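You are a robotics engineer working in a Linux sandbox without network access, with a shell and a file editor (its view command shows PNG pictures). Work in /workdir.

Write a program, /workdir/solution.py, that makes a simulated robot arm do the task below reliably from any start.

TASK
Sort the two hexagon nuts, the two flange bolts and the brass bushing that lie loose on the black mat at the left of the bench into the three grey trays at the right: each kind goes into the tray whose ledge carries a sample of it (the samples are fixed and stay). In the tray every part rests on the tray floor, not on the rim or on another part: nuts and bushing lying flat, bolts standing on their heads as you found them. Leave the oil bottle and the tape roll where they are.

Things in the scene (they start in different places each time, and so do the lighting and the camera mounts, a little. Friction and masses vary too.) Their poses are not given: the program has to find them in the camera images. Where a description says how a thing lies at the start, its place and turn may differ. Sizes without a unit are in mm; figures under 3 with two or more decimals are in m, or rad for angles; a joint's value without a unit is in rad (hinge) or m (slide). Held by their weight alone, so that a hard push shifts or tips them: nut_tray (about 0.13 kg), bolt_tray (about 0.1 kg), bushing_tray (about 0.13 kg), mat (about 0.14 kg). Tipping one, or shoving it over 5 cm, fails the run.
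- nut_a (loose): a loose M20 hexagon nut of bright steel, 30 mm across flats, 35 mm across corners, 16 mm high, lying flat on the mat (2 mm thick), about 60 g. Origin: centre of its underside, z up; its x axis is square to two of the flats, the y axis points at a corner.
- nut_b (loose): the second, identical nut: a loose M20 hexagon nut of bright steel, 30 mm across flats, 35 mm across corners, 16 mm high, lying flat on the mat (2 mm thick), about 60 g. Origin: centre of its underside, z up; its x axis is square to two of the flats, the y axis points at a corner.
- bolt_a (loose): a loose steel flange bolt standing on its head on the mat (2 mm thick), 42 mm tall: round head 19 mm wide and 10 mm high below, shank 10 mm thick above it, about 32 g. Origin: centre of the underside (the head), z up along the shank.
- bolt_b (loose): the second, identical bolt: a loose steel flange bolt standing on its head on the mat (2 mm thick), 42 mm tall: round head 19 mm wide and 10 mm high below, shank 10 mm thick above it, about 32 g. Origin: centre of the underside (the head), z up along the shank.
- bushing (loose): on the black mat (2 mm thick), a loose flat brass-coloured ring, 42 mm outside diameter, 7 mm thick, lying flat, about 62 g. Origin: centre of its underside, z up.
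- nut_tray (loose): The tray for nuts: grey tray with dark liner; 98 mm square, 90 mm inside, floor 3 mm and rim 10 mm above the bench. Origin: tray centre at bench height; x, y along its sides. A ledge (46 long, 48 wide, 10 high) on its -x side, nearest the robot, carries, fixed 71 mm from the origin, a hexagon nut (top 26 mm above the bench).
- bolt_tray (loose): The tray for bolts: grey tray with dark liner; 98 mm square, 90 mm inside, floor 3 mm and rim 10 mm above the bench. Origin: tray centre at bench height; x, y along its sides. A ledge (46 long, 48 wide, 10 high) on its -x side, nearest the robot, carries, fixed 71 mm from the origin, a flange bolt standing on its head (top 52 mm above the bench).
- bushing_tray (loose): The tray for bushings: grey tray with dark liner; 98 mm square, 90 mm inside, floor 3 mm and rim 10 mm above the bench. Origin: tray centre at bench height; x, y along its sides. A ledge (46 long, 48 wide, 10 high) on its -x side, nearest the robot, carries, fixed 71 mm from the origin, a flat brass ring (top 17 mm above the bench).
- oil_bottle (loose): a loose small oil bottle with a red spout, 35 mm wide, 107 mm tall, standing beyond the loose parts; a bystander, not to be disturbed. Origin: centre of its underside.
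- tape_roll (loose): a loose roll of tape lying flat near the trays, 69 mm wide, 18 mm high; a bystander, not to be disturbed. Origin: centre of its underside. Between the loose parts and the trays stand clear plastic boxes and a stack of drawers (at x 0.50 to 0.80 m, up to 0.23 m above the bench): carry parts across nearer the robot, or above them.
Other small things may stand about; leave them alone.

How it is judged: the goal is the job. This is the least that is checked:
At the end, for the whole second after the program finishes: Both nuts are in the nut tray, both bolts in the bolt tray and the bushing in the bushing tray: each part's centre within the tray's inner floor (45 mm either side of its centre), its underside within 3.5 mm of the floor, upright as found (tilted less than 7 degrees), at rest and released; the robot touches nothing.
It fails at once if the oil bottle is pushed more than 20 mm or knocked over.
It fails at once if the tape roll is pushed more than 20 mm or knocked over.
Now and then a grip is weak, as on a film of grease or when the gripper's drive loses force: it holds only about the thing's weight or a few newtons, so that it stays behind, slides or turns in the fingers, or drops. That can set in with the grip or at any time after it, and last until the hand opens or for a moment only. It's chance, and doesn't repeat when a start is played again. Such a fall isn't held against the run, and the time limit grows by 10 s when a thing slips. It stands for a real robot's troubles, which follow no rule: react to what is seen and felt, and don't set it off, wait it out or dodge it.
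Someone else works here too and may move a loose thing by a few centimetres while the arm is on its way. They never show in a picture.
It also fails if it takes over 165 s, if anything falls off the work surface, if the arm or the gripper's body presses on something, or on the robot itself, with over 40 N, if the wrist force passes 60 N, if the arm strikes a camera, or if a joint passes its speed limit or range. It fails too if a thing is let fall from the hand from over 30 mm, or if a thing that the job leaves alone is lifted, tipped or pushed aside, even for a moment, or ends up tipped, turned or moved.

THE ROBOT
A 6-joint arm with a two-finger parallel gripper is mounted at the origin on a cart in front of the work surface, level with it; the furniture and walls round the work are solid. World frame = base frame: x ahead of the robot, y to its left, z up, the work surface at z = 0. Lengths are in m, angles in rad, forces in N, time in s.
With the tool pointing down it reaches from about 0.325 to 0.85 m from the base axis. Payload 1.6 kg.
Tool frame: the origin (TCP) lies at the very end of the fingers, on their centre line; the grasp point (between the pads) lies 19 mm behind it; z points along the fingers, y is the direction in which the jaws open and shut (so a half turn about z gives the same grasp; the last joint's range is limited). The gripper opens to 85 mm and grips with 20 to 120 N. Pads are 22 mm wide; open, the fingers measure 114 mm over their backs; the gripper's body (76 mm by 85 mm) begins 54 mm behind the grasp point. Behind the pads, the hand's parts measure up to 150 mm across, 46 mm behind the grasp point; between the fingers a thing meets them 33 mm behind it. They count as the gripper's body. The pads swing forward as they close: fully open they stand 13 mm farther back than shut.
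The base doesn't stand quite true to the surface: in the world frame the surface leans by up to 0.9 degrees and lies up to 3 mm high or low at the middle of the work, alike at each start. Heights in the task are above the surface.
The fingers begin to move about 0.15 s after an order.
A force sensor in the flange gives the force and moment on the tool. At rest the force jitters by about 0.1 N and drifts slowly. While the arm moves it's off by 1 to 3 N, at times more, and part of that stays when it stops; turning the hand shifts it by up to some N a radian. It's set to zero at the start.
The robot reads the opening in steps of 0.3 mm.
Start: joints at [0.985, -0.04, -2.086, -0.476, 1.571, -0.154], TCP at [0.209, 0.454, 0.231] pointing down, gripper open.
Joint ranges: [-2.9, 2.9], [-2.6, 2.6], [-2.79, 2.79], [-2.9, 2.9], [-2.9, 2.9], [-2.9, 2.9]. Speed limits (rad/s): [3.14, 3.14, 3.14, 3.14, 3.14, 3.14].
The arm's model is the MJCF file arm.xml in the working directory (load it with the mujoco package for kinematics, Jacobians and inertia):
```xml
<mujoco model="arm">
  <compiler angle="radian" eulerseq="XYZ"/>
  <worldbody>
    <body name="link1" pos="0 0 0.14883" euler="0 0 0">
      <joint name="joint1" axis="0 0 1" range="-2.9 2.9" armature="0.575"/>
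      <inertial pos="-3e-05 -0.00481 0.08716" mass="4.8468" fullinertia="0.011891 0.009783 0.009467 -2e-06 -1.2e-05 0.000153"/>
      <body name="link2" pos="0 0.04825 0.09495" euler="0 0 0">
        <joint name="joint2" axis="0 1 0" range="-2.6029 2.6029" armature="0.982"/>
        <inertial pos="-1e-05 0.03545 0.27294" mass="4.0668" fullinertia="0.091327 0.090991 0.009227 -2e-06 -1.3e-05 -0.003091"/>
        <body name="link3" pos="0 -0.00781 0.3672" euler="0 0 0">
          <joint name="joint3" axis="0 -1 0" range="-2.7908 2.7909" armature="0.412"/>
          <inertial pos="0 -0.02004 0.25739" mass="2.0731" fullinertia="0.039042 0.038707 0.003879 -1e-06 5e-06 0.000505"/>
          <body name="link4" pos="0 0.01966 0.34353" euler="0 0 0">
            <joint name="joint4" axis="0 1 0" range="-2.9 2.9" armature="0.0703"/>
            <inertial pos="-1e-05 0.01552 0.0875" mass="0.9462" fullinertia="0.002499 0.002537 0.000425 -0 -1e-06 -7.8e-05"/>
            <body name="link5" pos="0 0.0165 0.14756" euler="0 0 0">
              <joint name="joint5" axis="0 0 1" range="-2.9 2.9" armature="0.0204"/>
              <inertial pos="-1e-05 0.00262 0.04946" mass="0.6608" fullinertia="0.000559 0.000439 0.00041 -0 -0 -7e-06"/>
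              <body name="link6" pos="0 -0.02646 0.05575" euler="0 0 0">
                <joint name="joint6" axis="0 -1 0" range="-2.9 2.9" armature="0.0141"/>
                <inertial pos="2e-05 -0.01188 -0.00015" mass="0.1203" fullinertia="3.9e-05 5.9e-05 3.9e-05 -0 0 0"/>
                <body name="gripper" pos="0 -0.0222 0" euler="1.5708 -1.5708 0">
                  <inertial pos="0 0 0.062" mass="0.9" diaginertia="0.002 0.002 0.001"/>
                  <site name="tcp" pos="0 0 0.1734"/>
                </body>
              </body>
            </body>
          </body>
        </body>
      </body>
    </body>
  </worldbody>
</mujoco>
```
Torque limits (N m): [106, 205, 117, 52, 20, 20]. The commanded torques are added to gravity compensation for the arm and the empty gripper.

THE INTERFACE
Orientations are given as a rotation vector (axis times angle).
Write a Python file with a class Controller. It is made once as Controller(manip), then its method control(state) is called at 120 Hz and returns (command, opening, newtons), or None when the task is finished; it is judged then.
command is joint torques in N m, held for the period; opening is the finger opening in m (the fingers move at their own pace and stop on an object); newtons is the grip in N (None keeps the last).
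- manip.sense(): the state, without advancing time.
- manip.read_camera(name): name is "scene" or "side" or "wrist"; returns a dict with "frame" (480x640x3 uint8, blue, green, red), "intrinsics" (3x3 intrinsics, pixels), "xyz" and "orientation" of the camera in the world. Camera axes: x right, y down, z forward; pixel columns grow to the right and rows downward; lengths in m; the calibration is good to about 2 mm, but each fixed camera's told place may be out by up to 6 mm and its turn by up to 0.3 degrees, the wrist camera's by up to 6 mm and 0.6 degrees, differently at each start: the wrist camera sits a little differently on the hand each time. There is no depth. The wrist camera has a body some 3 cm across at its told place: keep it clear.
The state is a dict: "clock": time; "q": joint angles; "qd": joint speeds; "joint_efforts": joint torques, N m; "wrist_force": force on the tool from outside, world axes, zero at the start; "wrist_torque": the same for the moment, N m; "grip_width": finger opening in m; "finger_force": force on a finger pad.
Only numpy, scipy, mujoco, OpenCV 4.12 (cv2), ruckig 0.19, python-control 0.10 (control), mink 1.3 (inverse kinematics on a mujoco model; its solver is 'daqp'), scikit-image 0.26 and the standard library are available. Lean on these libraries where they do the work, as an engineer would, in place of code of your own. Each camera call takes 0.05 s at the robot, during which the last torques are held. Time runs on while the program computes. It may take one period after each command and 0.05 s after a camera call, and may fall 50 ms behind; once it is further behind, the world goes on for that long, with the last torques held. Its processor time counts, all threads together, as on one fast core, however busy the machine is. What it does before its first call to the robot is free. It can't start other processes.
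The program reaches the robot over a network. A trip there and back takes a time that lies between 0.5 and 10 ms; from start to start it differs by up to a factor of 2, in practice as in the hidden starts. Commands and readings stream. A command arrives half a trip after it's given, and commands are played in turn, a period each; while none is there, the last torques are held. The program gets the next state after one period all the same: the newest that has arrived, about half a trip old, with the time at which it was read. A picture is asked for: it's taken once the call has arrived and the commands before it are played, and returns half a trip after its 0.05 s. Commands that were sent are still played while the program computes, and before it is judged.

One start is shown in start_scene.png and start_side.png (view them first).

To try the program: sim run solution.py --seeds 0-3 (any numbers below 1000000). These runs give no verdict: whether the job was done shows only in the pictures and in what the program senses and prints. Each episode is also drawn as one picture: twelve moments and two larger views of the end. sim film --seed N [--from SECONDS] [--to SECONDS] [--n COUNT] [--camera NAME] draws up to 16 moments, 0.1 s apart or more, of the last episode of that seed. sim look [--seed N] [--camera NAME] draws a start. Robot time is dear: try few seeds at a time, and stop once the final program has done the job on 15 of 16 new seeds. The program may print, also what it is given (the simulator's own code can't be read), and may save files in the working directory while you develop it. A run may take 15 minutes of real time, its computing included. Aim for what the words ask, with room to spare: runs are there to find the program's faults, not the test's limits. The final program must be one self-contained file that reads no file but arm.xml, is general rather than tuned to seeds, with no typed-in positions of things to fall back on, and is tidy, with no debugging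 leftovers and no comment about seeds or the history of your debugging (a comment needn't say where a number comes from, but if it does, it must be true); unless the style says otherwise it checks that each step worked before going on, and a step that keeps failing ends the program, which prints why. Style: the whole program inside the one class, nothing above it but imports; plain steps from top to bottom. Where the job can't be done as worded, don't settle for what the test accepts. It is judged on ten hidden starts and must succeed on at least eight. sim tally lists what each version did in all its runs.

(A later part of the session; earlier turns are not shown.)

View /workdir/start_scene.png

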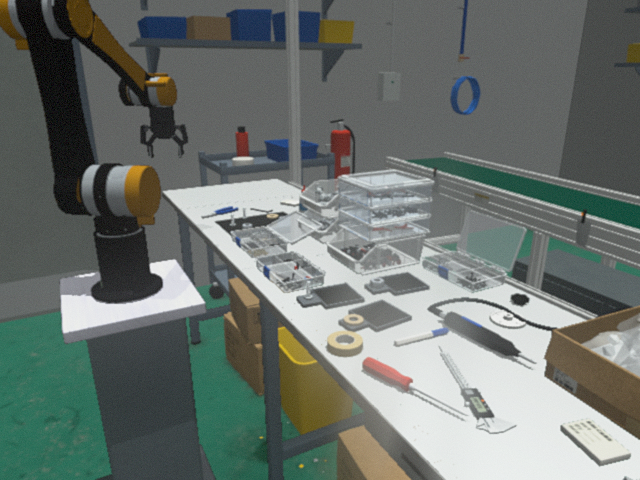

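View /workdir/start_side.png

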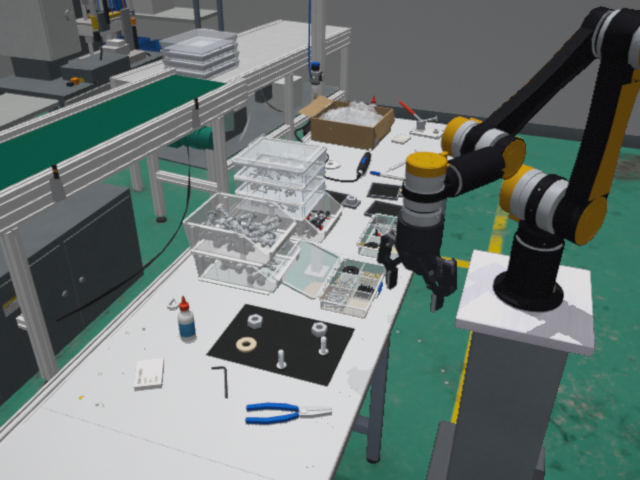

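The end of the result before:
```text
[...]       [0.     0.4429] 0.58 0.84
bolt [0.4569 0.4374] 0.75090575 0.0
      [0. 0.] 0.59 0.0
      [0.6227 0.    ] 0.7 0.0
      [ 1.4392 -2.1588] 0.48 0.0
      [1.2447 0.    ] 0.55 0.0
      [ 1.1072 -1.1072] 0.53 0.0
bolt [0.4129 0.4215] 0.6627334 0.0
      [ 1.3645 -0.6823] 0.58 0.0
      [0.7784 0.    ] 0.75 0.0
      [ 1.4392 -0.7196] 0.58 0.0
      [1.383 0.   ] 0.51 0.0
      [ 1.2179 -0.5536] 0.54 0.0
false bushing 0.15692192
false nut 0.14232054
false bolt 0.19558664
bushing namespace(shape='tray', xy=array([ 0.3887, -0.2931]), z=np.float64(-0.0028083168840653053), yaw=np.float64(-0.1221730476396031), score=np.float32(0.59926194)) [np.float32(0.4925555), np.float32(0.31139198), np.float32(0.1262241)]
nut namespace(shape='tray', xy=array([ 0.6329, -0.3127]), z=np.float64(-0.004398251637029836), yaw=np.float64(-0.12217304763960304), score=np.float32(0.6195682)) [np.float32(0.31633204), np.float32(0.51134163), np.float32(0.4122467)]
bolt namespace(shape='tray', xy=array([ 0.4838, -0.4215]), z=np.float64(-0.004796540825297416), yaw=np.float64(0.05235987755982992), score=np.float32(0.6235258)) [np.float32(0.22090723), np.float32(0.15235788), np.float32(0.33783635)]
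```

```bash
cd /workdir; python3 - <<'E'
t=open('solution.py').read()
t=t.replace("if not mats or not trays:","if not mats or len(trays) < len(self.COUNT):")
t=t.replace("""        trays = np.vstack(trays)
        self.tray_area = (trays.min(0) + trays.max(0)) / 2
""","""        self.tray_hints = np.array([cv2.minAreaRect(outline)[0] for outline in trays])
""")
t=t.replace("""        yield from self.travel(np.r_[self.tray_area - [0.07, 0], 0.30, 0, 0, 0])
        view = yield from self.look()
        trays = []
        for _ in self.COUNT:
            trays.append(self.find(view, "tray", self.tray_area, 0.2, lift=0, others=trays))
""","""        yield from self.travel(np.r_[self.tray_hints.mean(0) - [0.09, 0], 0.28, 0, 0, 0])
        view = yield from self.look()
        trays = [self.find(view, "tray", hint, 0.06, lift=0) for hint in self.tray_hints]
        trays = sorted(trays, key=lambda tray: -tray.score)[:len(self.COUNT)]
""")
t=t.replace("np.arange(-30, 31, 2)","np.arange(-28, 29, 4)").replace("(0.002 * distance)","(0.003 * distance)")
open('solution.py','w').write(t)
E
cat > dev/wrap.py <<'E'

import pickle, time
Base = Controller
class Controller(Base):
    def __init__(s, manip):
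        Base.__init__(s, manip); s.views=[]; s.log=[]; s.finds=[]; s.ev=[]
        np.set_printoptions(precision=4,suppress=True,linewidth=170)
    def control(s, st):
        r=Base.control(s,st)
        s.log.append(np.r_[st['clock'],s.pose,s.tcp()[0],st['wrist_force'],st['grip_width'],st['finger_force'],s.opening,s.held_width or 0])
        if r is None:
            name='dev/r_%d.pkl'%(abs(s.views[0]['xyz'][0])*1e6)
            print(name,'mount',s.mount*1e3,'mat',s.mat[2:5]*1e3); print(' | '.join(s.ev))
            for p in s.parts:
                t=s.trays.get(s.shapes[p.shape].kind)
                if t: print(p.shape,(s.turned(p.xy-t.xy,-t.yaw)*1e3).round(1),'%.2f'%p.score,end='; ')
            print()
            pickle.dump(dict(views=s.views,log=np.array(s.log),finds=s.finds,mount=s.mount,mat=s.mat,trays={k:vars(v) for k,v in s.trays.items()},parts=[vars(p) for p in s.parts]),open(name,'wb'))
        return r
    def look(s,*a):
        v=yield from Base.look(s,*a)
        d=dict(vars(v)); d.pop('grey'); d['t']=s.state['clock']; d['pose']=s.pose; s.views.append(d); return v
    def find(s,view,name,*a,**k):
        r=Base.find(s,view,name,*a,**k); s.finds.append((len(s.views)-1,dict(vars(r)))); return r
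    def grip(s,shape,*a):
        f=s.state['wrist_force'].copy()
        yield from Base.grip(s,shape,*a)
        s.ev.append('%.0fs grip %s w%.1f F%s'%(s.state['clock'],shape.kind,s.state['grip_width']*1e3,(s.state['wrist_force']-f).round()))
    def release(s,*a):
        p=s.tcp()[0]; s.ev.append('rel h%.1f'%((p[2]-s.bench(p[:2]))*1e3))
        yield from Base.release(s,*a)
E
cat > dev/go <<'E'
#!/bin/bash
cd /workdir; cat solution.py dev/wrap.py $2 > dev/run.py; sim run dev/run.py --seeds $1 | cut -c1-900
E
chmod +x dev/go; time dev/go 0-1
```

```text
seed 0: ran (26.83 s, 0.73 s of it while the program computed)
  peaks (forces smoothed over 0.04 s; joint_speed as a share of its limit): {'wrist_N': 2.37, 'joint_speed': 0.64}
  printed:
    21.7 s, sort_part: the bolt tray does not stay in one place
    24.7 s, sort_part: the bolt is not where it was
    25.0 s, sort_part: the bolt is not where it was
    25.4 s, sort_part: the bolt is not where it was
    Giving up: sort_part keeps failing: the bolt is not where it was
    dev/r_90985.pkl mount [-2.2689 -2.7459  3.028   2.3683  5.4624  6.296 ] mat [ 6.3072 11.2961  5.5434]
    16s grip bolt w7.9 F[ 0. -1.  1.]
    bushing [  4.6 612.7] 0.70; nut [-138.3  656.9] 0.67; nut [-283.5  639.7] 0.67; bolt [  3.6 859.7] 0.67; bolt [-40.  845.3] 0.51; 
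seed 1: ran (77.57 s, 0.77 s of it while the program computed)
  peaks (forces smoothed over 0.04 s; joint_speed as a share of its limit): {'wrist_N': 9.69, 'joint_speed': 0.64}
  printed:
    65.9 s, sort_part: the fingers closed to 39 mm on the bushing
    69.5 s, sort_part: the fingers closed to 38 mm on the bushing
    72.8 s, sort_part: the fingers closed to 38 mm on the bushing
    76.2 s, sort_part: the fingers closed to 38 mm on the bushing
    Giving up: sort_part keeps failing: the fingers closed to 38 mm on the bushing
    dev/r_108716.pkl mount [ 4.4798 -1.9379  1.8972  1.9076 -0.3792  3.5855] mat [ 6.7223 11.897  -2.674 ]
    16s grip bolt w7.9 F[-2. -0.  1.] | rel h17.5 | 28s grip bolt w8.1 F[ 0. -1.  1.] | rel h17.6 | 40s grip nut w29.0 F[-2. -1.  5.] | rel h6.7 | 53s grip nut w28.7 F[-1.  1.  2.] | rel h6.9
    bushing [ 87.2 606.9] 0.71; nut [21.1 -1.4] 0.66; nut [-20.7  -1.4] 0.65; bolt [-19.9  -1.5] 0.66; bolt [22.  -1.1] 0.74; 
seed 0 drawn, picture: /workdir/pics/film_8_0.png
seed 1 drawn, picture: /workdir/pics/film_8_1.png
2 run

real	4m35.712s
user	0m0.060s
sys	0m0.019s
```

```bash
cd /workdir; cat > dev/v.py <<'E'
import sys,pickle; sys.path[:0]=['.','dev']
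from solution import *
from m import sheet
D=pickle.load(open('dev/r_%s.pkl'%sys.argv[1],'rb')); c=Controller(None); c.mount=D['mount']; c.mat=D['mat']
t0,t1=map(float,sys.argv[2:4]); ims=[]
for i,v in enumerate(D['views']):
    if t0<=v['t']<=t1:
        im=v['frame'].copy(); V=Record(**v); y=15
        cv2.putText(im,'#%d %.1fs'%(i,v['t']),(5,y),0,.6,(0,0,255),2)
        for j,f in D['finds']:
            if j==i:
                y+=18; cv2.putText(im,'%s %.2f %.4f %.4f z%.3f'%(f['shape'],f['score'],*f['xy'],f['z']),(5,y),0,.5,(0,0,255),1)
                for s in c.shapes[f['shape']].solids:
                    P=np.c_[c.turned(s[:,:2],f['yaw'])+f['xy'],s[:,2]+f['z']]
                    cv2.polylines(im,[cv2.convexHull(np.int32(c.project(V,P).round()))],True,(0,255,0))
        ims.append(im)
sheet(ims[:12],3,'dev/v.png')
import matplotlib; matplotlib.use('Agg'); import matplotlib.pyplot as P
L=D['log']; L=L[(L[:,0]>t0)&(L[:,0]<t1)]; t=L[:,0]
f,a=P.subplots(5,1,figsize=(16,11)); a[0].plot(t,L[:,7:9]); a[1].plot(t,1e3*(L[:,9]-c.bench(L[:,7:9]))); a[2].plot(t,1e3*(L[:,7:10]-L[:,1:4])); a[3].plot(t,L[:,10:13]); a[4].plot(t,L[:,13]*1e3,t,L[:,14])
[x.grid() for x in a]; P.tight_layout(); P.savefig('dev/pl.png',dpi=80)
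E
python3 dev/v.py 90985 12 22; cp dev/v.png dev/v0.png; python3 dev/v.py 108716 50 70
```

View /workdir/dev/v0.png

View /workdir/dev/pl.png

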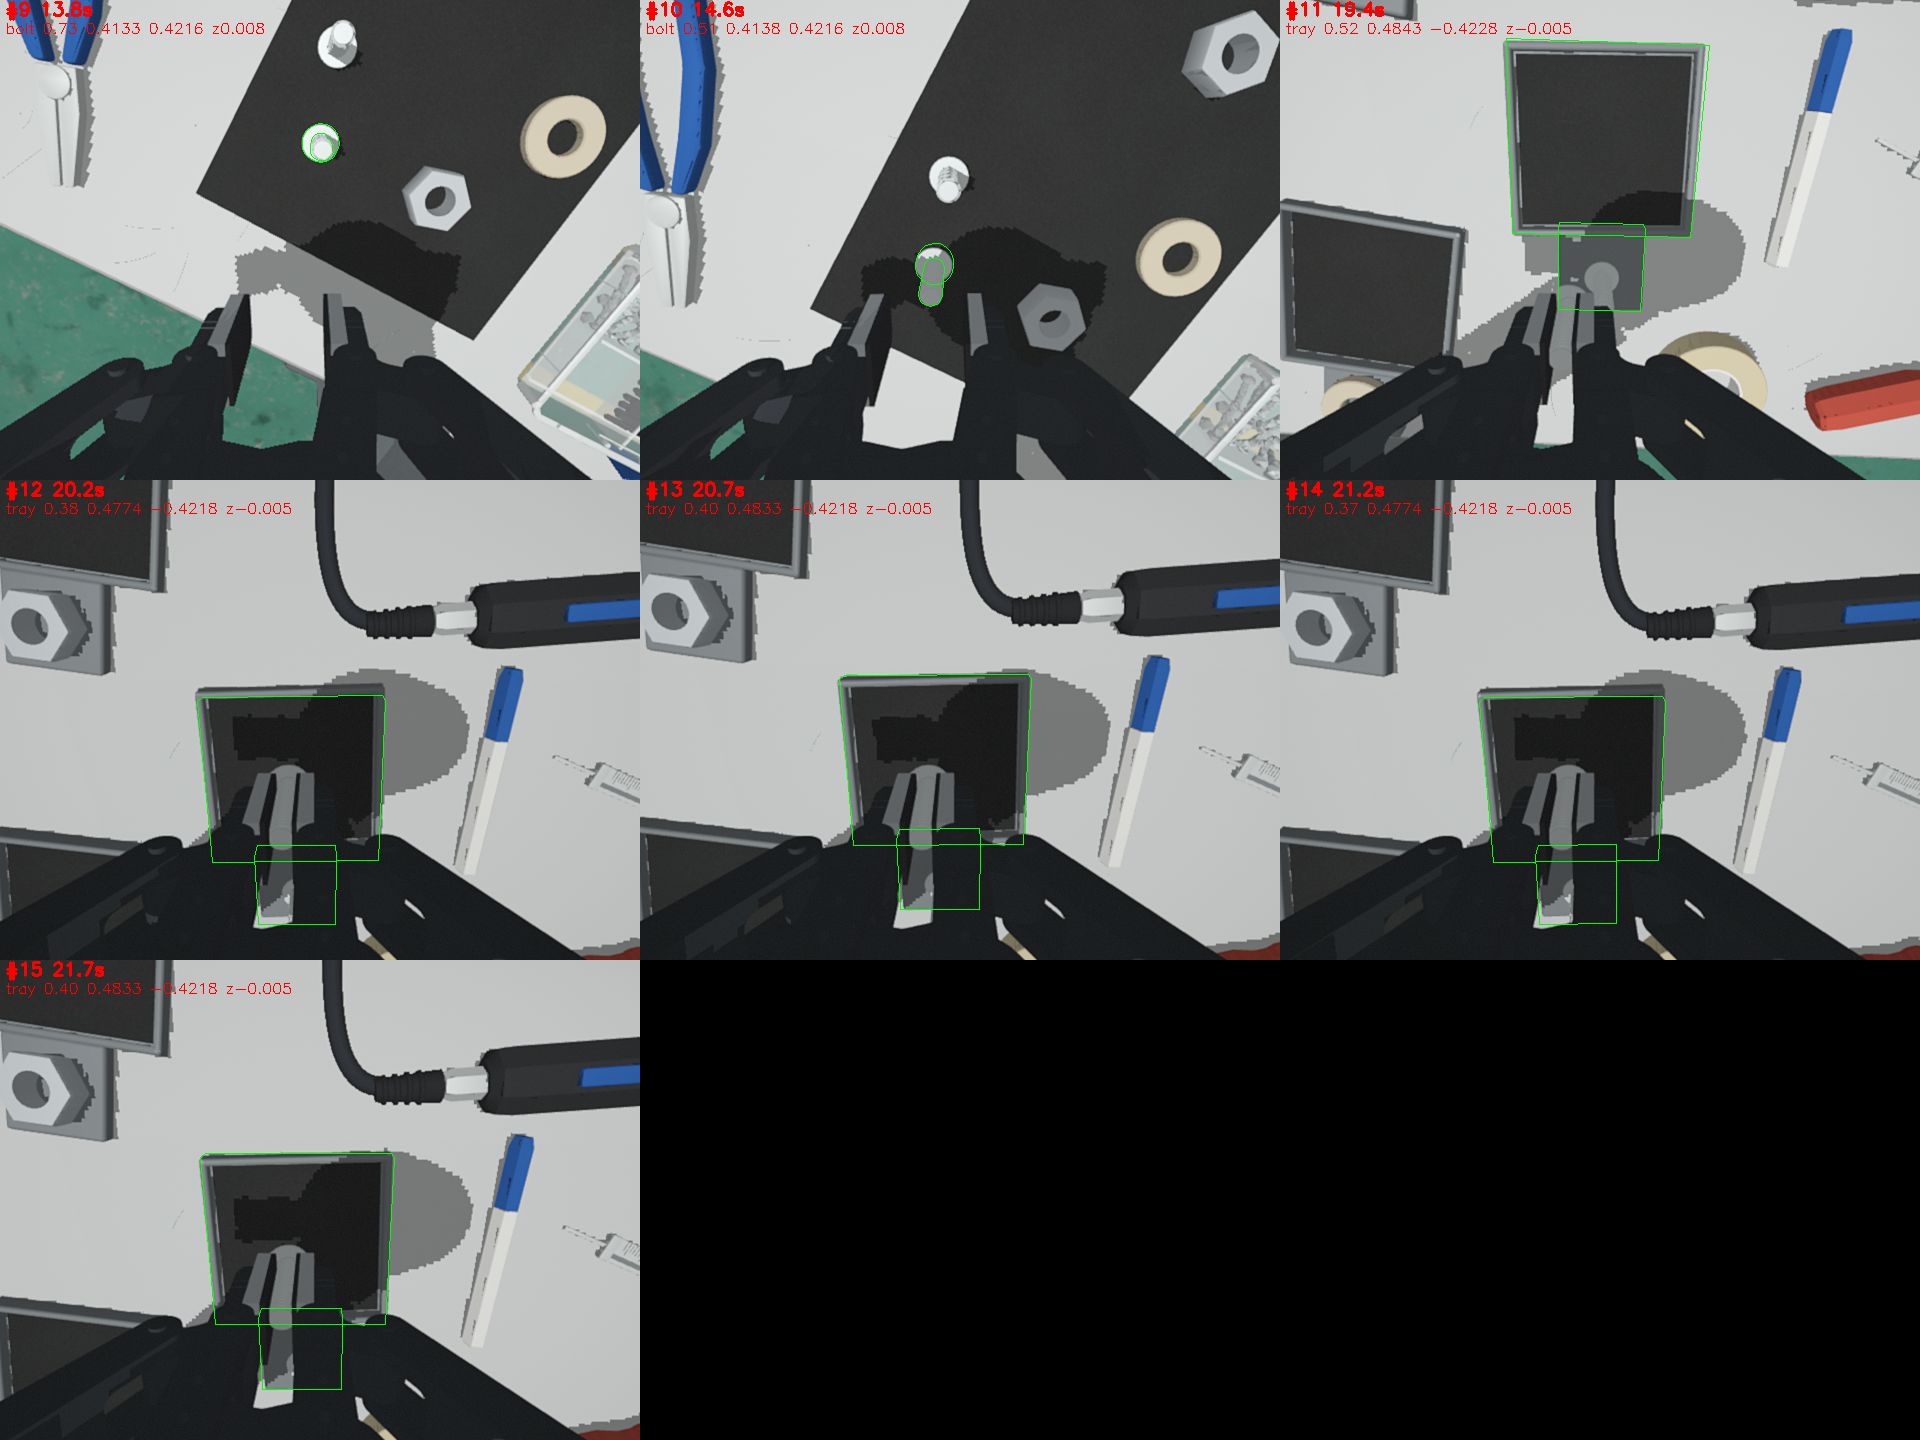

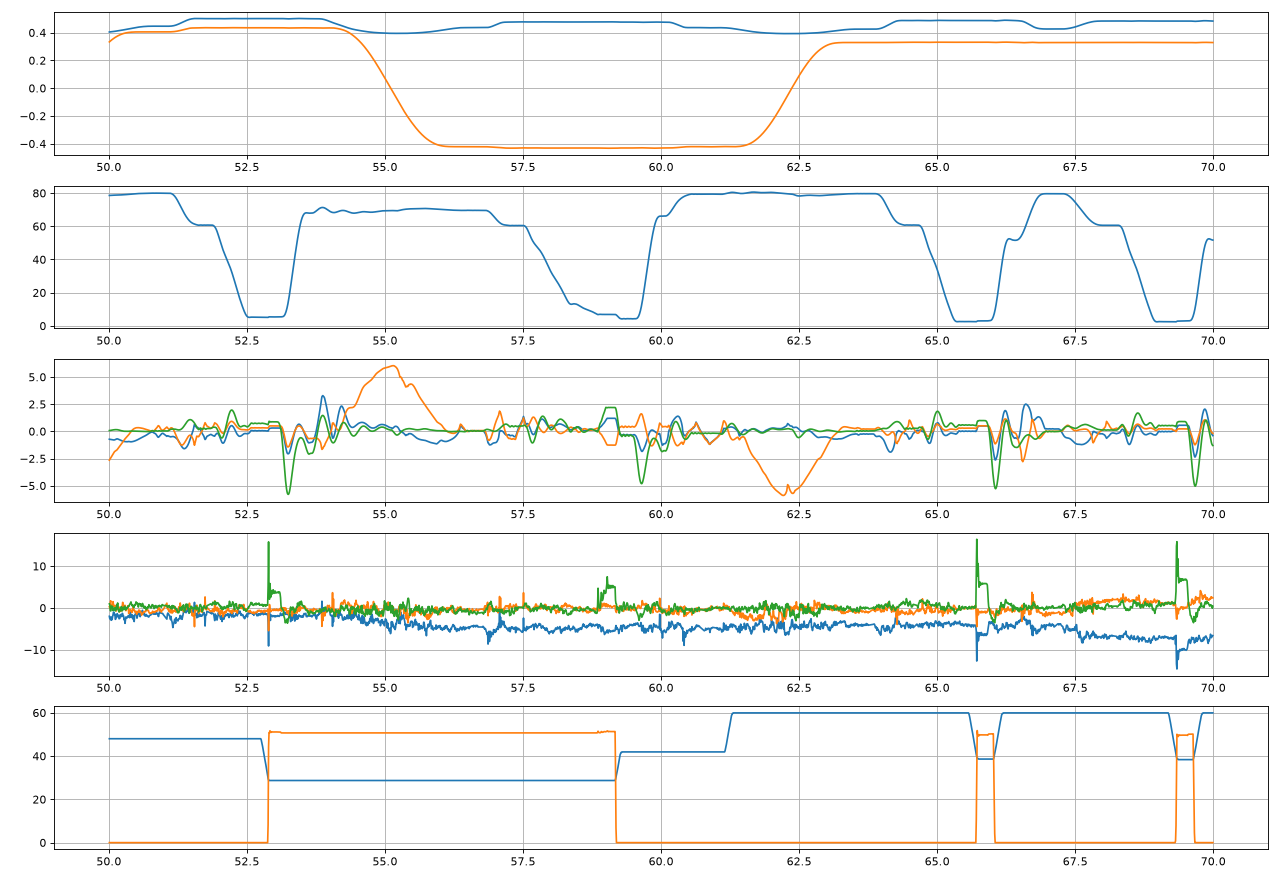

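```bash
cd /workdir; python3 - <<'E'
t=open('solution.py').read()
a=t.index("        yield from self.travel(self.viewpoint(tray.xy, tray.yaw, self.CARRY + shape.grip_height))"); b=t.index("            spot, yaw = self.best_spot")
t=t[:a]+"""        for _ in range(self.TRIES):
            yield from self.travel(self.viewpoint(tray.xy, tray.yaw, self.CARRY + shape.grip_height))
            self.check_grip(part)
            yield from self.locate_tray(tray)
            before = tray.xy
"""+t[b:]
t=t.replace("tray.xy - before) < 0.004","tray.xy - before) < 0.009")
t=t.replace("""        yield from self.pick(part)
""","""        if not self.held_width:
            yield from self.pick(part)
""")
t=t.replace("""if abs(self.state["grip_width"] - shape.width) > 0.003:""","""if not -0.006 < self.state["grip_width"] - shape.width < 0.002:""")
t=t.replace("self.held_width, self.lost_at = shape.width, None","""self.held_width, self.lost_at = self.state["grip_width"], None""")
t=t.replace("GRIP_FORCE = 50.0","GRIP_FORCE = 40.0")
open('solution.py','w').write(t)
E
time dev/go 2-5
```

```text
seed 2: ran (77.35 s, 0.82 s of it while the program computed)
  peaks (forces smoothed over 0.04 s; joint_speed as a share of its limit): {'wrist_N': 6.52, 'joint_speed': 0.64}; upsets: ['nut_tray was moved 19 mm at 17.6 s']
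  printed:
    53.9 s, sort_part: the nut slipped out of the fingers
    All five parts were seen upright in their trays.
    dev/r_113764.pkl mount [ 0.3    -3.7096  0.5685 -0.1727 -5.9546 -5.4095] mat [ 6.686  12.5739 -2.4774]
    16s grip bolt w8.1 F[0. 0. 3.] | rel h17.8 | 28s grip bolt w8.4 F[ 0. -0.  2.] | rel h17.9 | 41s grip nut w29.2 F[2. 1. 3.] | rel h6.8 | 53s grip nut w29.2 F[1. 1. 2.] | 57s grip nut w29.2 F[1. 1. 3.] | rel h6.6 | 68s grip bushing w38.9 F[-1. -0.  6.] | rel h4.3
    bushing [1.4 0.1] 0.75; nut [17.1 -0.1] 0.64; nut [-20.9   6.3] 0.65; bolt [-20.2  -2.4] 0.68; bolt [21.8 -2.4] 0.78; 
seed 3: ran (50.41 s, 0.79 s of it while the program computed)
  peaks (forces smoothed over 0.04 s; joint_speed as a share of its limit): {'wrist_N': 4.64, 'joint_speed': 0.64}; upsets: ['nut_tray was moved 25 mm at 11.4 s']
  printed:
    43.9 s, sort_part: a tray is not where it was
    45.6 s, sort_part: a tray is not where it was
    47.2 s, sort_part: a tray is not where it was
    48.9 s, sort_part: a tray is not where it was
    Giving up: sort_part keeps failing: a tray is not where it was
    dev/r_90695.pkl mount [-0.5821  0.3404  4.8047  2.8137  3.492   1.9074] mat [ 6.3746 12.4222 -2.9861]
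    16s grip bolt w8.1 F[-0. -0.  0.] | rel h18.0 | 28s grip bolt w8.1 F[-2. -0.  1.] | rel h17.8 | 40s grip nut w29.2 F[0. 0. 1.]
    bushing [ -9.5 609.7] 0.70; nut [ 73.9 837.9] 0.63; nut [-12.4 809.1] 0.58; bolt [21.6 -1.1] 0.76; bolt [-19.8  -1. ] 0.68; 
seed 4: ran (75.95 s, 0.85 s of it while the program computed)
  peaks (forces smoothed over 0.04 s; joint_speed as a share of its limit): {'wrist_N': 11.0, 'joint_speed': 0.65}
  printed:
    16.2 s, sort_part: the bolt slipped out of the fingers
    All five parts were seen upright in their trays.
    dev/r_97737.pkl mount [ 1.0702  3.5221 -2.0775  3.948  -2.8096  7.4962] mat [ 6.5483 13.2765 -3.4507]
    16s grip bolt w8.1 F[-0.  1.  3.] | 19s grip bolt w8.1 F[-1.  0.  3.] | rel h18.6 | 31s grip bolt w8.4 F[1. 1. 2.] | rel h18.5 | 44s grip nut w29.0 F[-1.  0.  5.] | rel h12.0 | 55s grip nut w29.2 F[-0.  2.  3.] | rel h7.5 | 67s grip bushing w39.1 F[-5. -3. 11.] | rel h5.0
    bushing [ 0.2 -1.2] 0.77; nut [21.1 -0.7] 0.66; nut [-21.7  -0.1] 0.66; bolt [21.6 -1.5] 0.77; bolt [-20.3  -1.6] 0.72; 
seed 5: ran (73.72 s, 0.73 s of it while the program computed)
  peaks (forces smoothed over 0.04 s; joint_speed as a share of its limit): {'wrist_N': 7.9, 'joint_speed': 0.64}
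  printed:
    All five parts were seen upright in their trays.
    dev/r_119581.pkl mount [-1.2827  5.0992  0.5688 -0.2492 -0.9328 -3.8792] mat [ 6.5223 12.3049 -2.1988]
    15s grip bolt w8.4 F[-1. -1.  0.] | rel h17.4 | 27s grip bolt w8.1 F[-1. -1.  1.] | rel h17.5 | 39s grip nut w29.2 F[-0. -0.  4.] | rel h6.6 | 52s grip nut w29.0 F[-0.  1.  2.] | rel h6.6 | 64s grip bushing w39.4 F[-4. -2.  7.] | rel h4.4
    bushing [ 0.8 -0.2] 0.74; nut [-20.3  -0.6] 0.66; nut [22.   0.1] 0.65; bolt [-19.9  -1.4] 0.71; bolt [21.7 -1. ] 0.76; 
seed 2 drawn, picture: /workdir/pics/film_12_2.png
seed 3 drawn, picture: /workdir/pics/film_12_3.png
seed 4 drawn, picture: /workdir/pics/film_12_4.png
seed 5 drawn, picture: /workdir/pics/film_12_5.png
4 run

real	5m53.937s
user	0m0.052s
sys	0m0.013s
```

```bash
cd /workdir; python3 dev/v.py 90695 10 44; cp dev/v.png dev/v0.png; python3 dev/v.py 113764 52 55; cp dev/pl.png dev/pl0.png;  python3 dev/v.py 97737 14 52; python3 -c "
import cv2,numpy as np
cv2.imwrite('dev/pl.png',np.vstack([cv2.imread('dev/pl0.png'),cv2.imread('dev/pl.png')]))"
```

View /workdir/dev/v0.png

View /workdir/dev/pl.png

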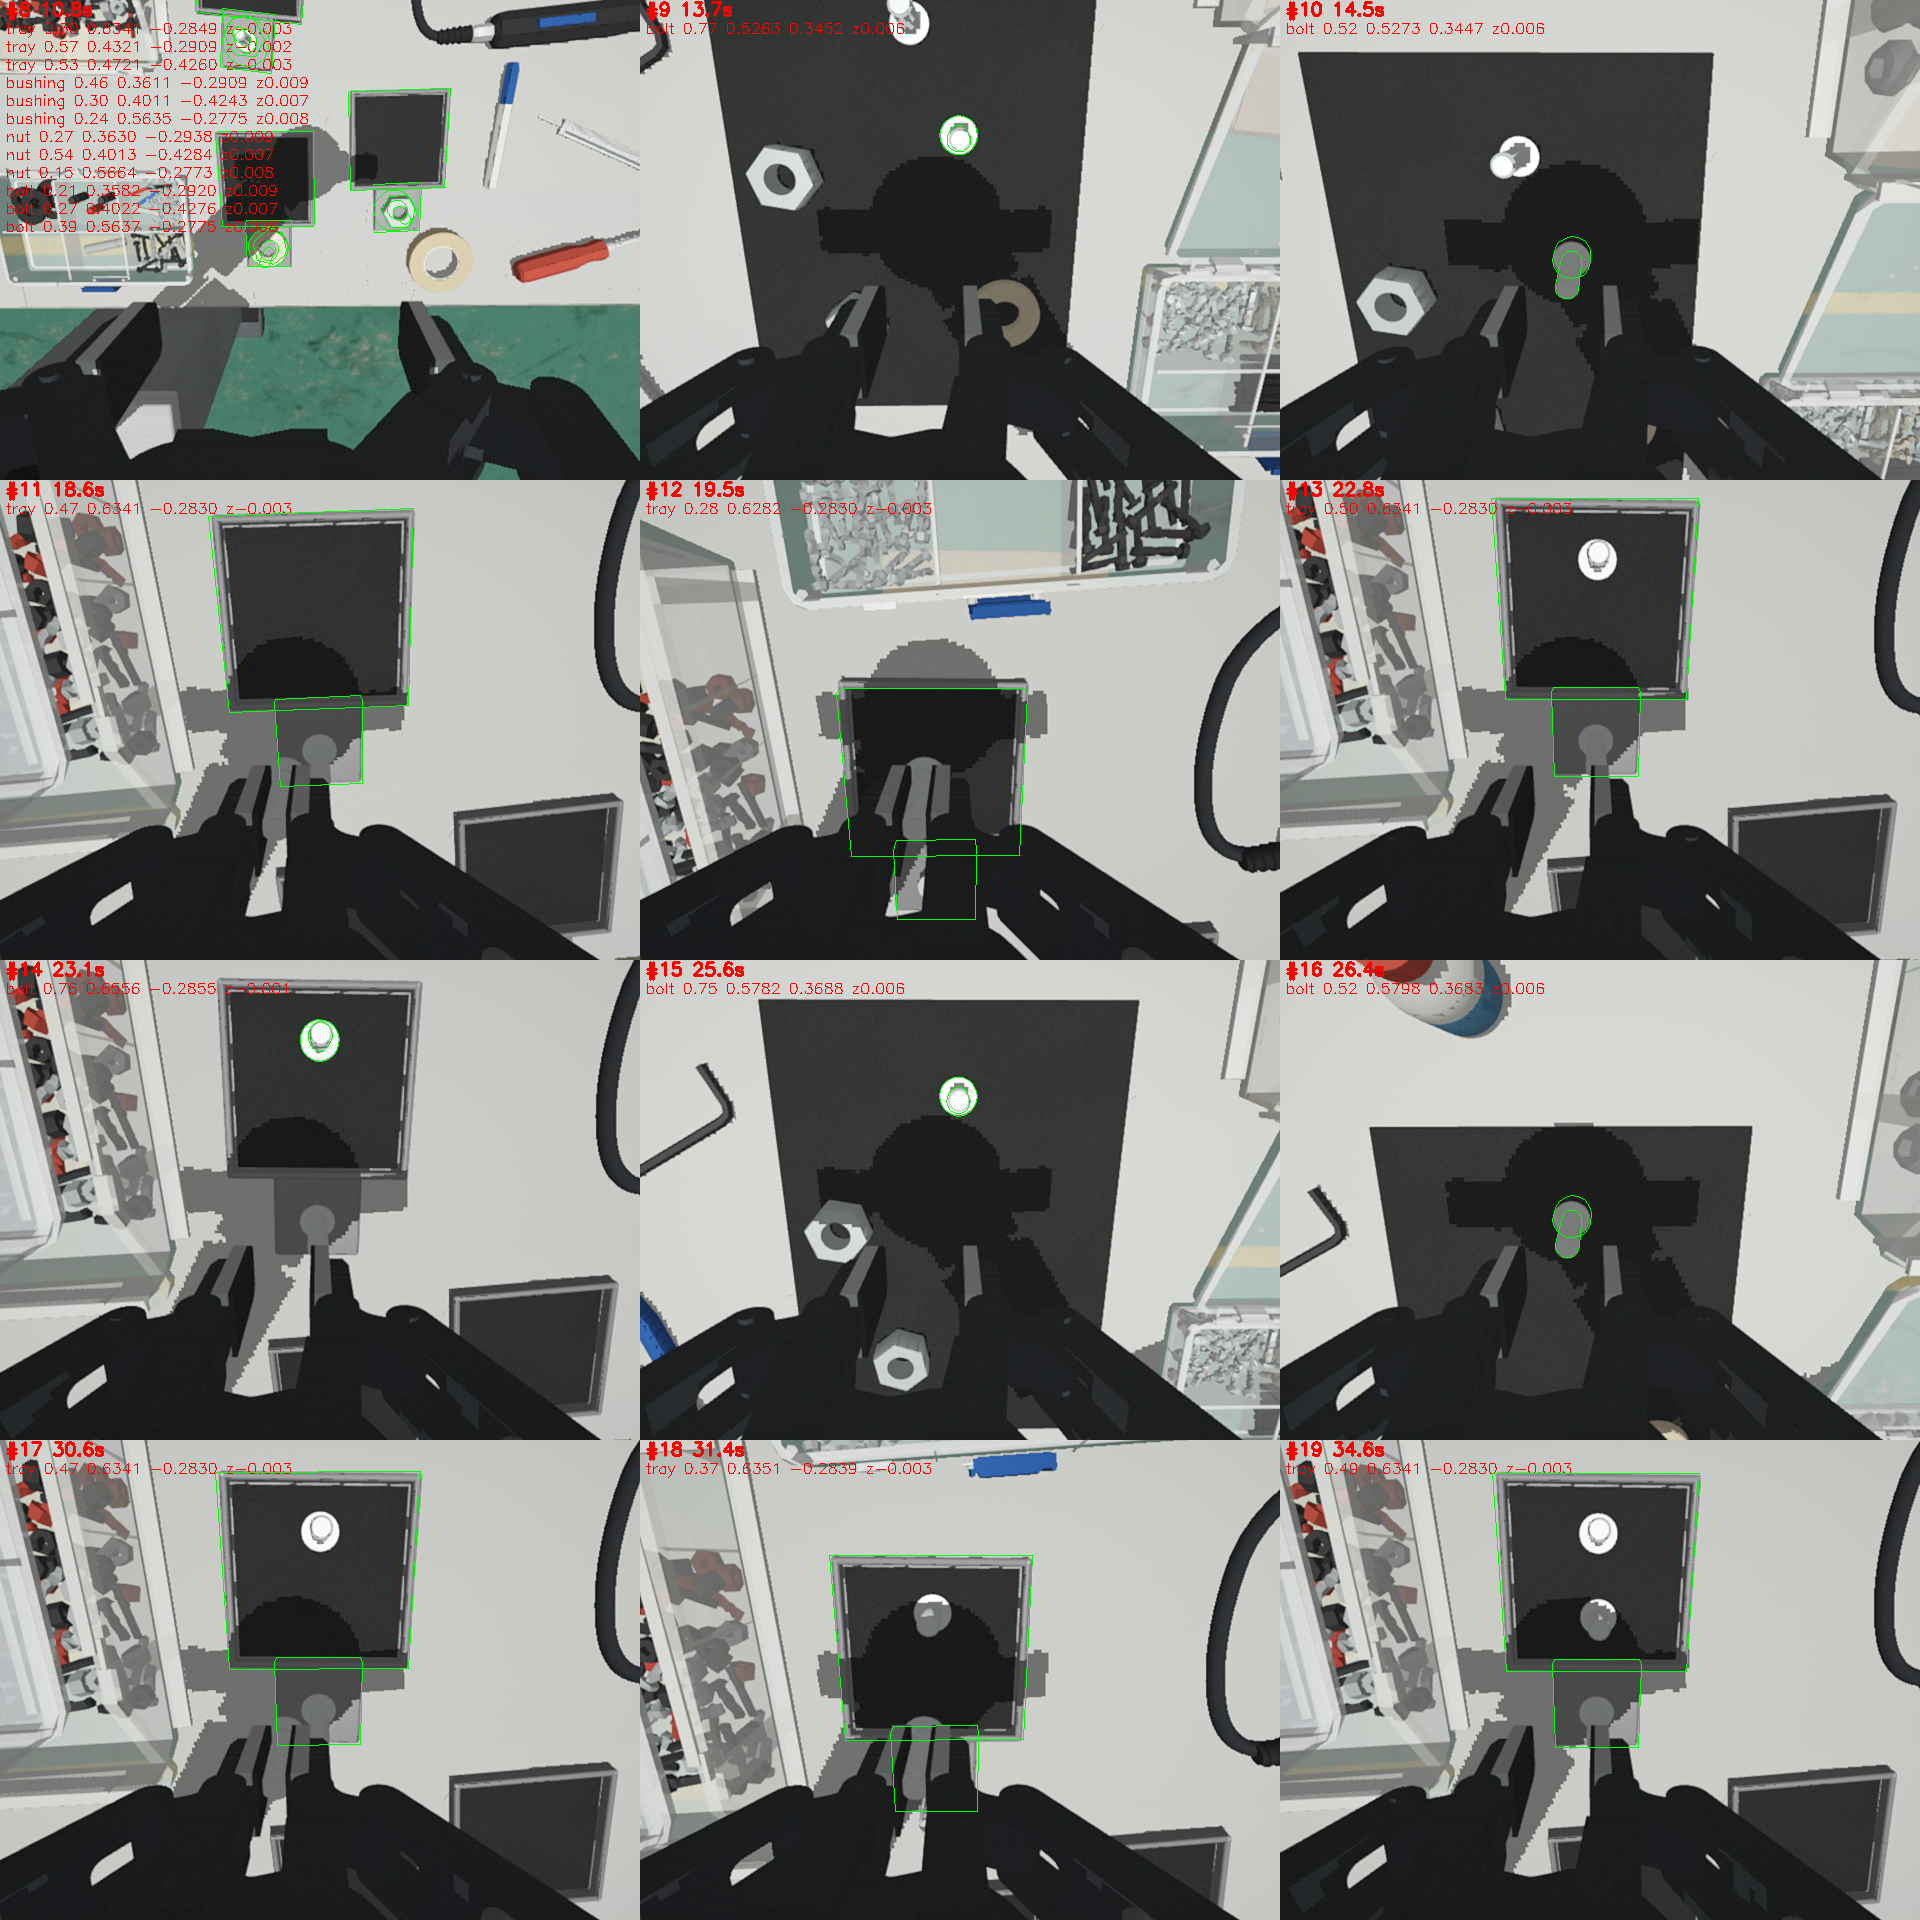

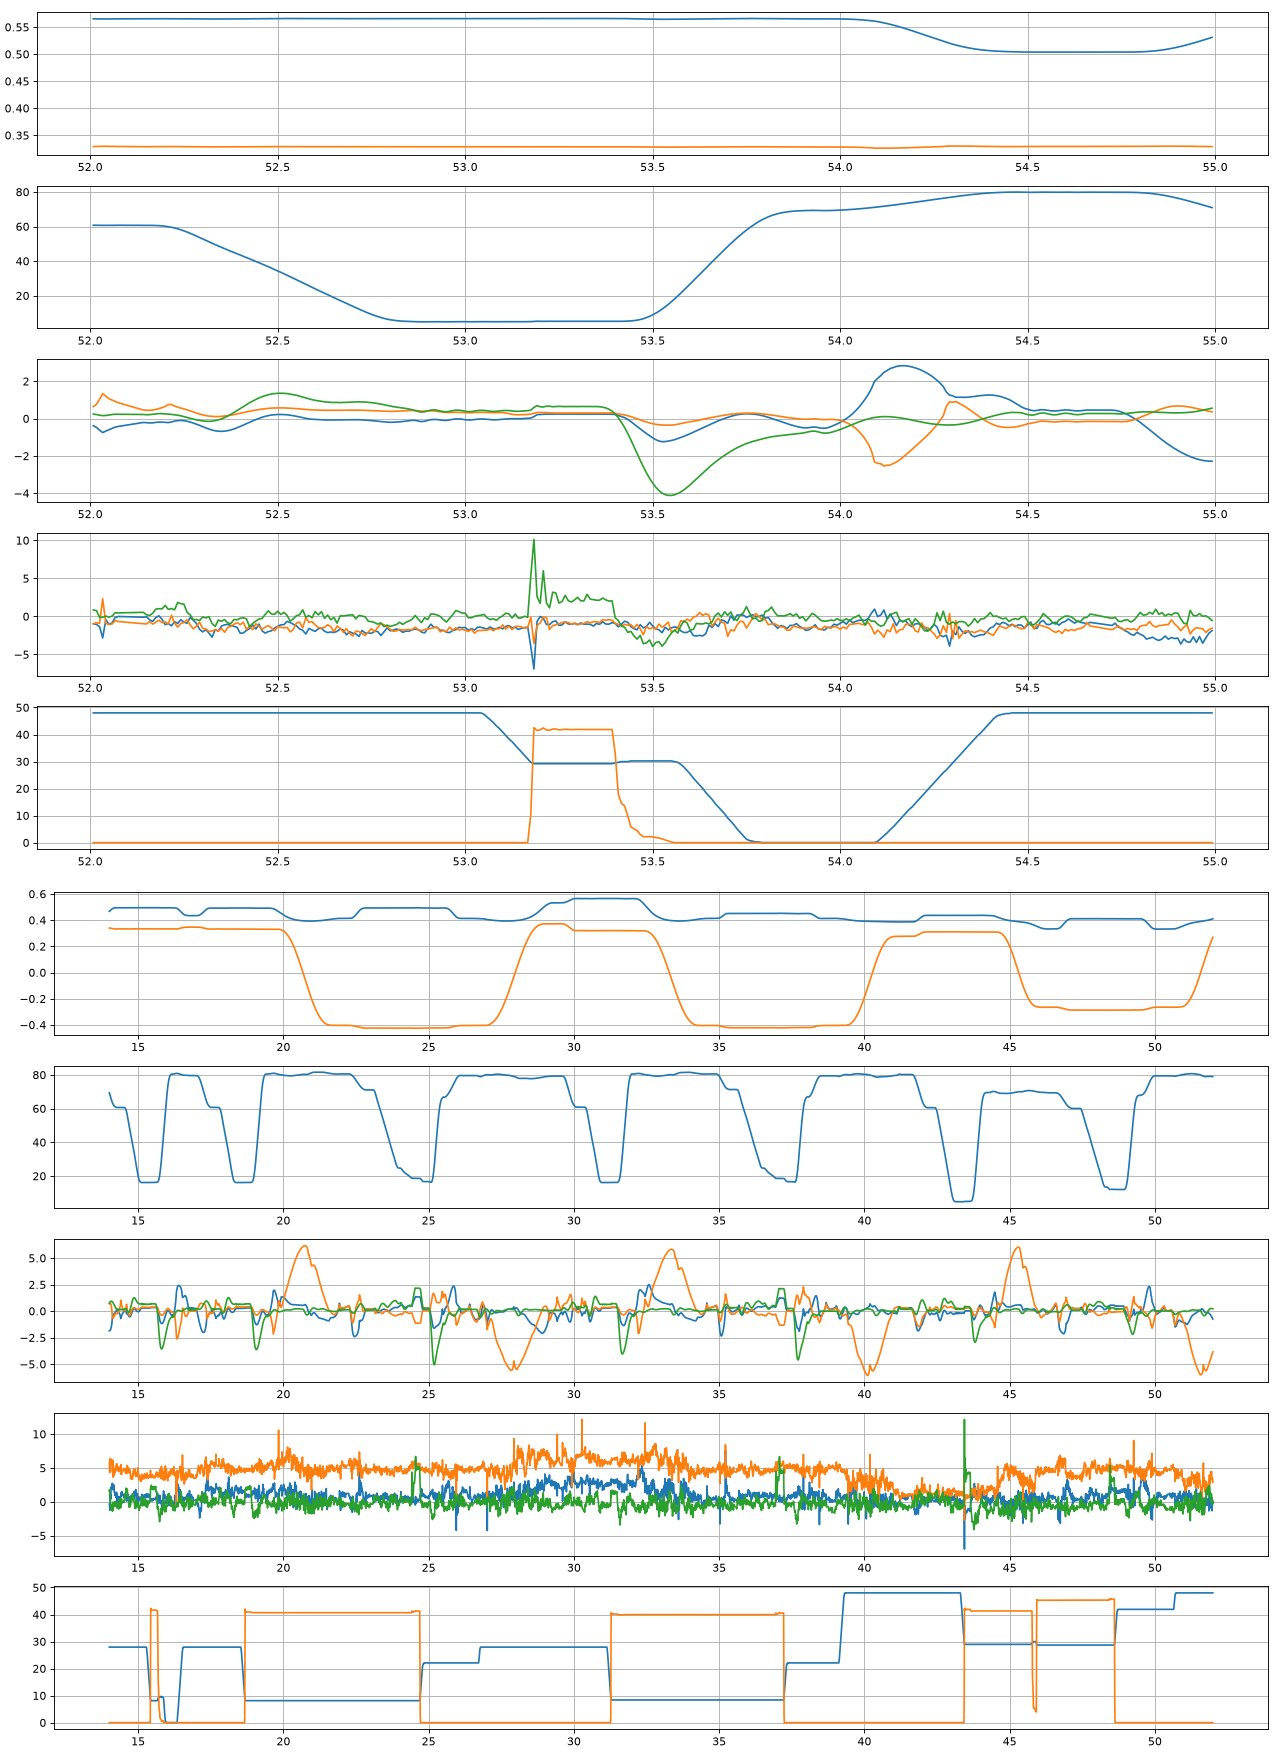

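```bash
cd /workdir; cat > dev/x1.py <<'E'

W=Controller
class Controller(W):
    def run(s):
        s.q_goal = np.array(s.state["q"]); place, turn = s.tcp()
        s.pose = np.r_[place, Rotation.from_matrix(turn * [1, -1, -1]).as_euler("ZYX")]
        yield from s.find_work_areas(); yield from s.calibrate(); yield from s.find_parts()
        for y in (.15,-.1):
            yield from s.move(s.viewpoint(np.array([.39,y]),0,.14)); yield from s.look()
        for i,xy in [(3,(.39,.15)),(1,(.39,-.08)),(0,(.39,.09)),(4,None)]:
            p=s.parts[i]; yield from s.insist(s.pick,p)
            if xy is None:
                for c in s.travel(np.r_[.39,-.3,.08,0,0,0]):
                    if s.pose[1]<.12: s.opening=.03
                    yield c
                xy=(.39,-.1)
            else:
                yield from s.travel(np.r_[xy,.08,0,0,0])
                yield from s.move(np.r_[xy,.005,0,0,0],speed=.03,touch=5)
                print(p.shape,s.tcp()[0],s.bench(np.array(xy)))
                yield from s.release(s.shapes[p.shape].width+.006); yield from s.rise(.08)
            yield from s.move(s.viewpoint(np.array(xy),0,.1)); v=yield from s.look(); cv2.imwrite('dev/box%d.png'%i,v.frame)
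E
dev/go 5 dev/x1.py; python3 -c "
import sys,glob;sys.path.insert(0,'dev')
from m import *
sheet([cv2.imread(f) for f in sorted(glob.glob('dev/box?.png'))],2,'dev/v.png',1.5)"
```

View /workdir/dev/v.png

```text
seed 5: ran (46.43 s, 0.53 s of it while the program computed)
  peaks (forces smoothed over 0.04 s; joint_speed as a share of its limit): {'wrist_N': 9.1, 'joint_speed': 0.64}
  printed:
    bolt [0.3899 0.1503 0.0403] 0.003105793185311328
    nut [ 0.3905 -0.08    0.0321] 0.000980924035375497
    bushing [0.3908 0.0901 0.0311] 0.0025514794940237197
    dev/r_119581.pkl mount [-1.2827  5.0992  0.5688 -0.2492 -0.9328 -3.8792] mat [ 6.5223 12.3049 -2.1988]
    15s grip bolt w8.1 F[-0. -1.  1.] | rel h37.2 | 22s grip nut w29.0 F[0. 0. 3.] | rel h31.1 | 32s grip bushing w39.1 F[-4. -3.  8.] | rel h28.6 | 41s grip bolt w8.4 F[-1. -1.  2.]
seed 5 drawn, picture: /workdir/pics/film_13_5.png
1 run
```

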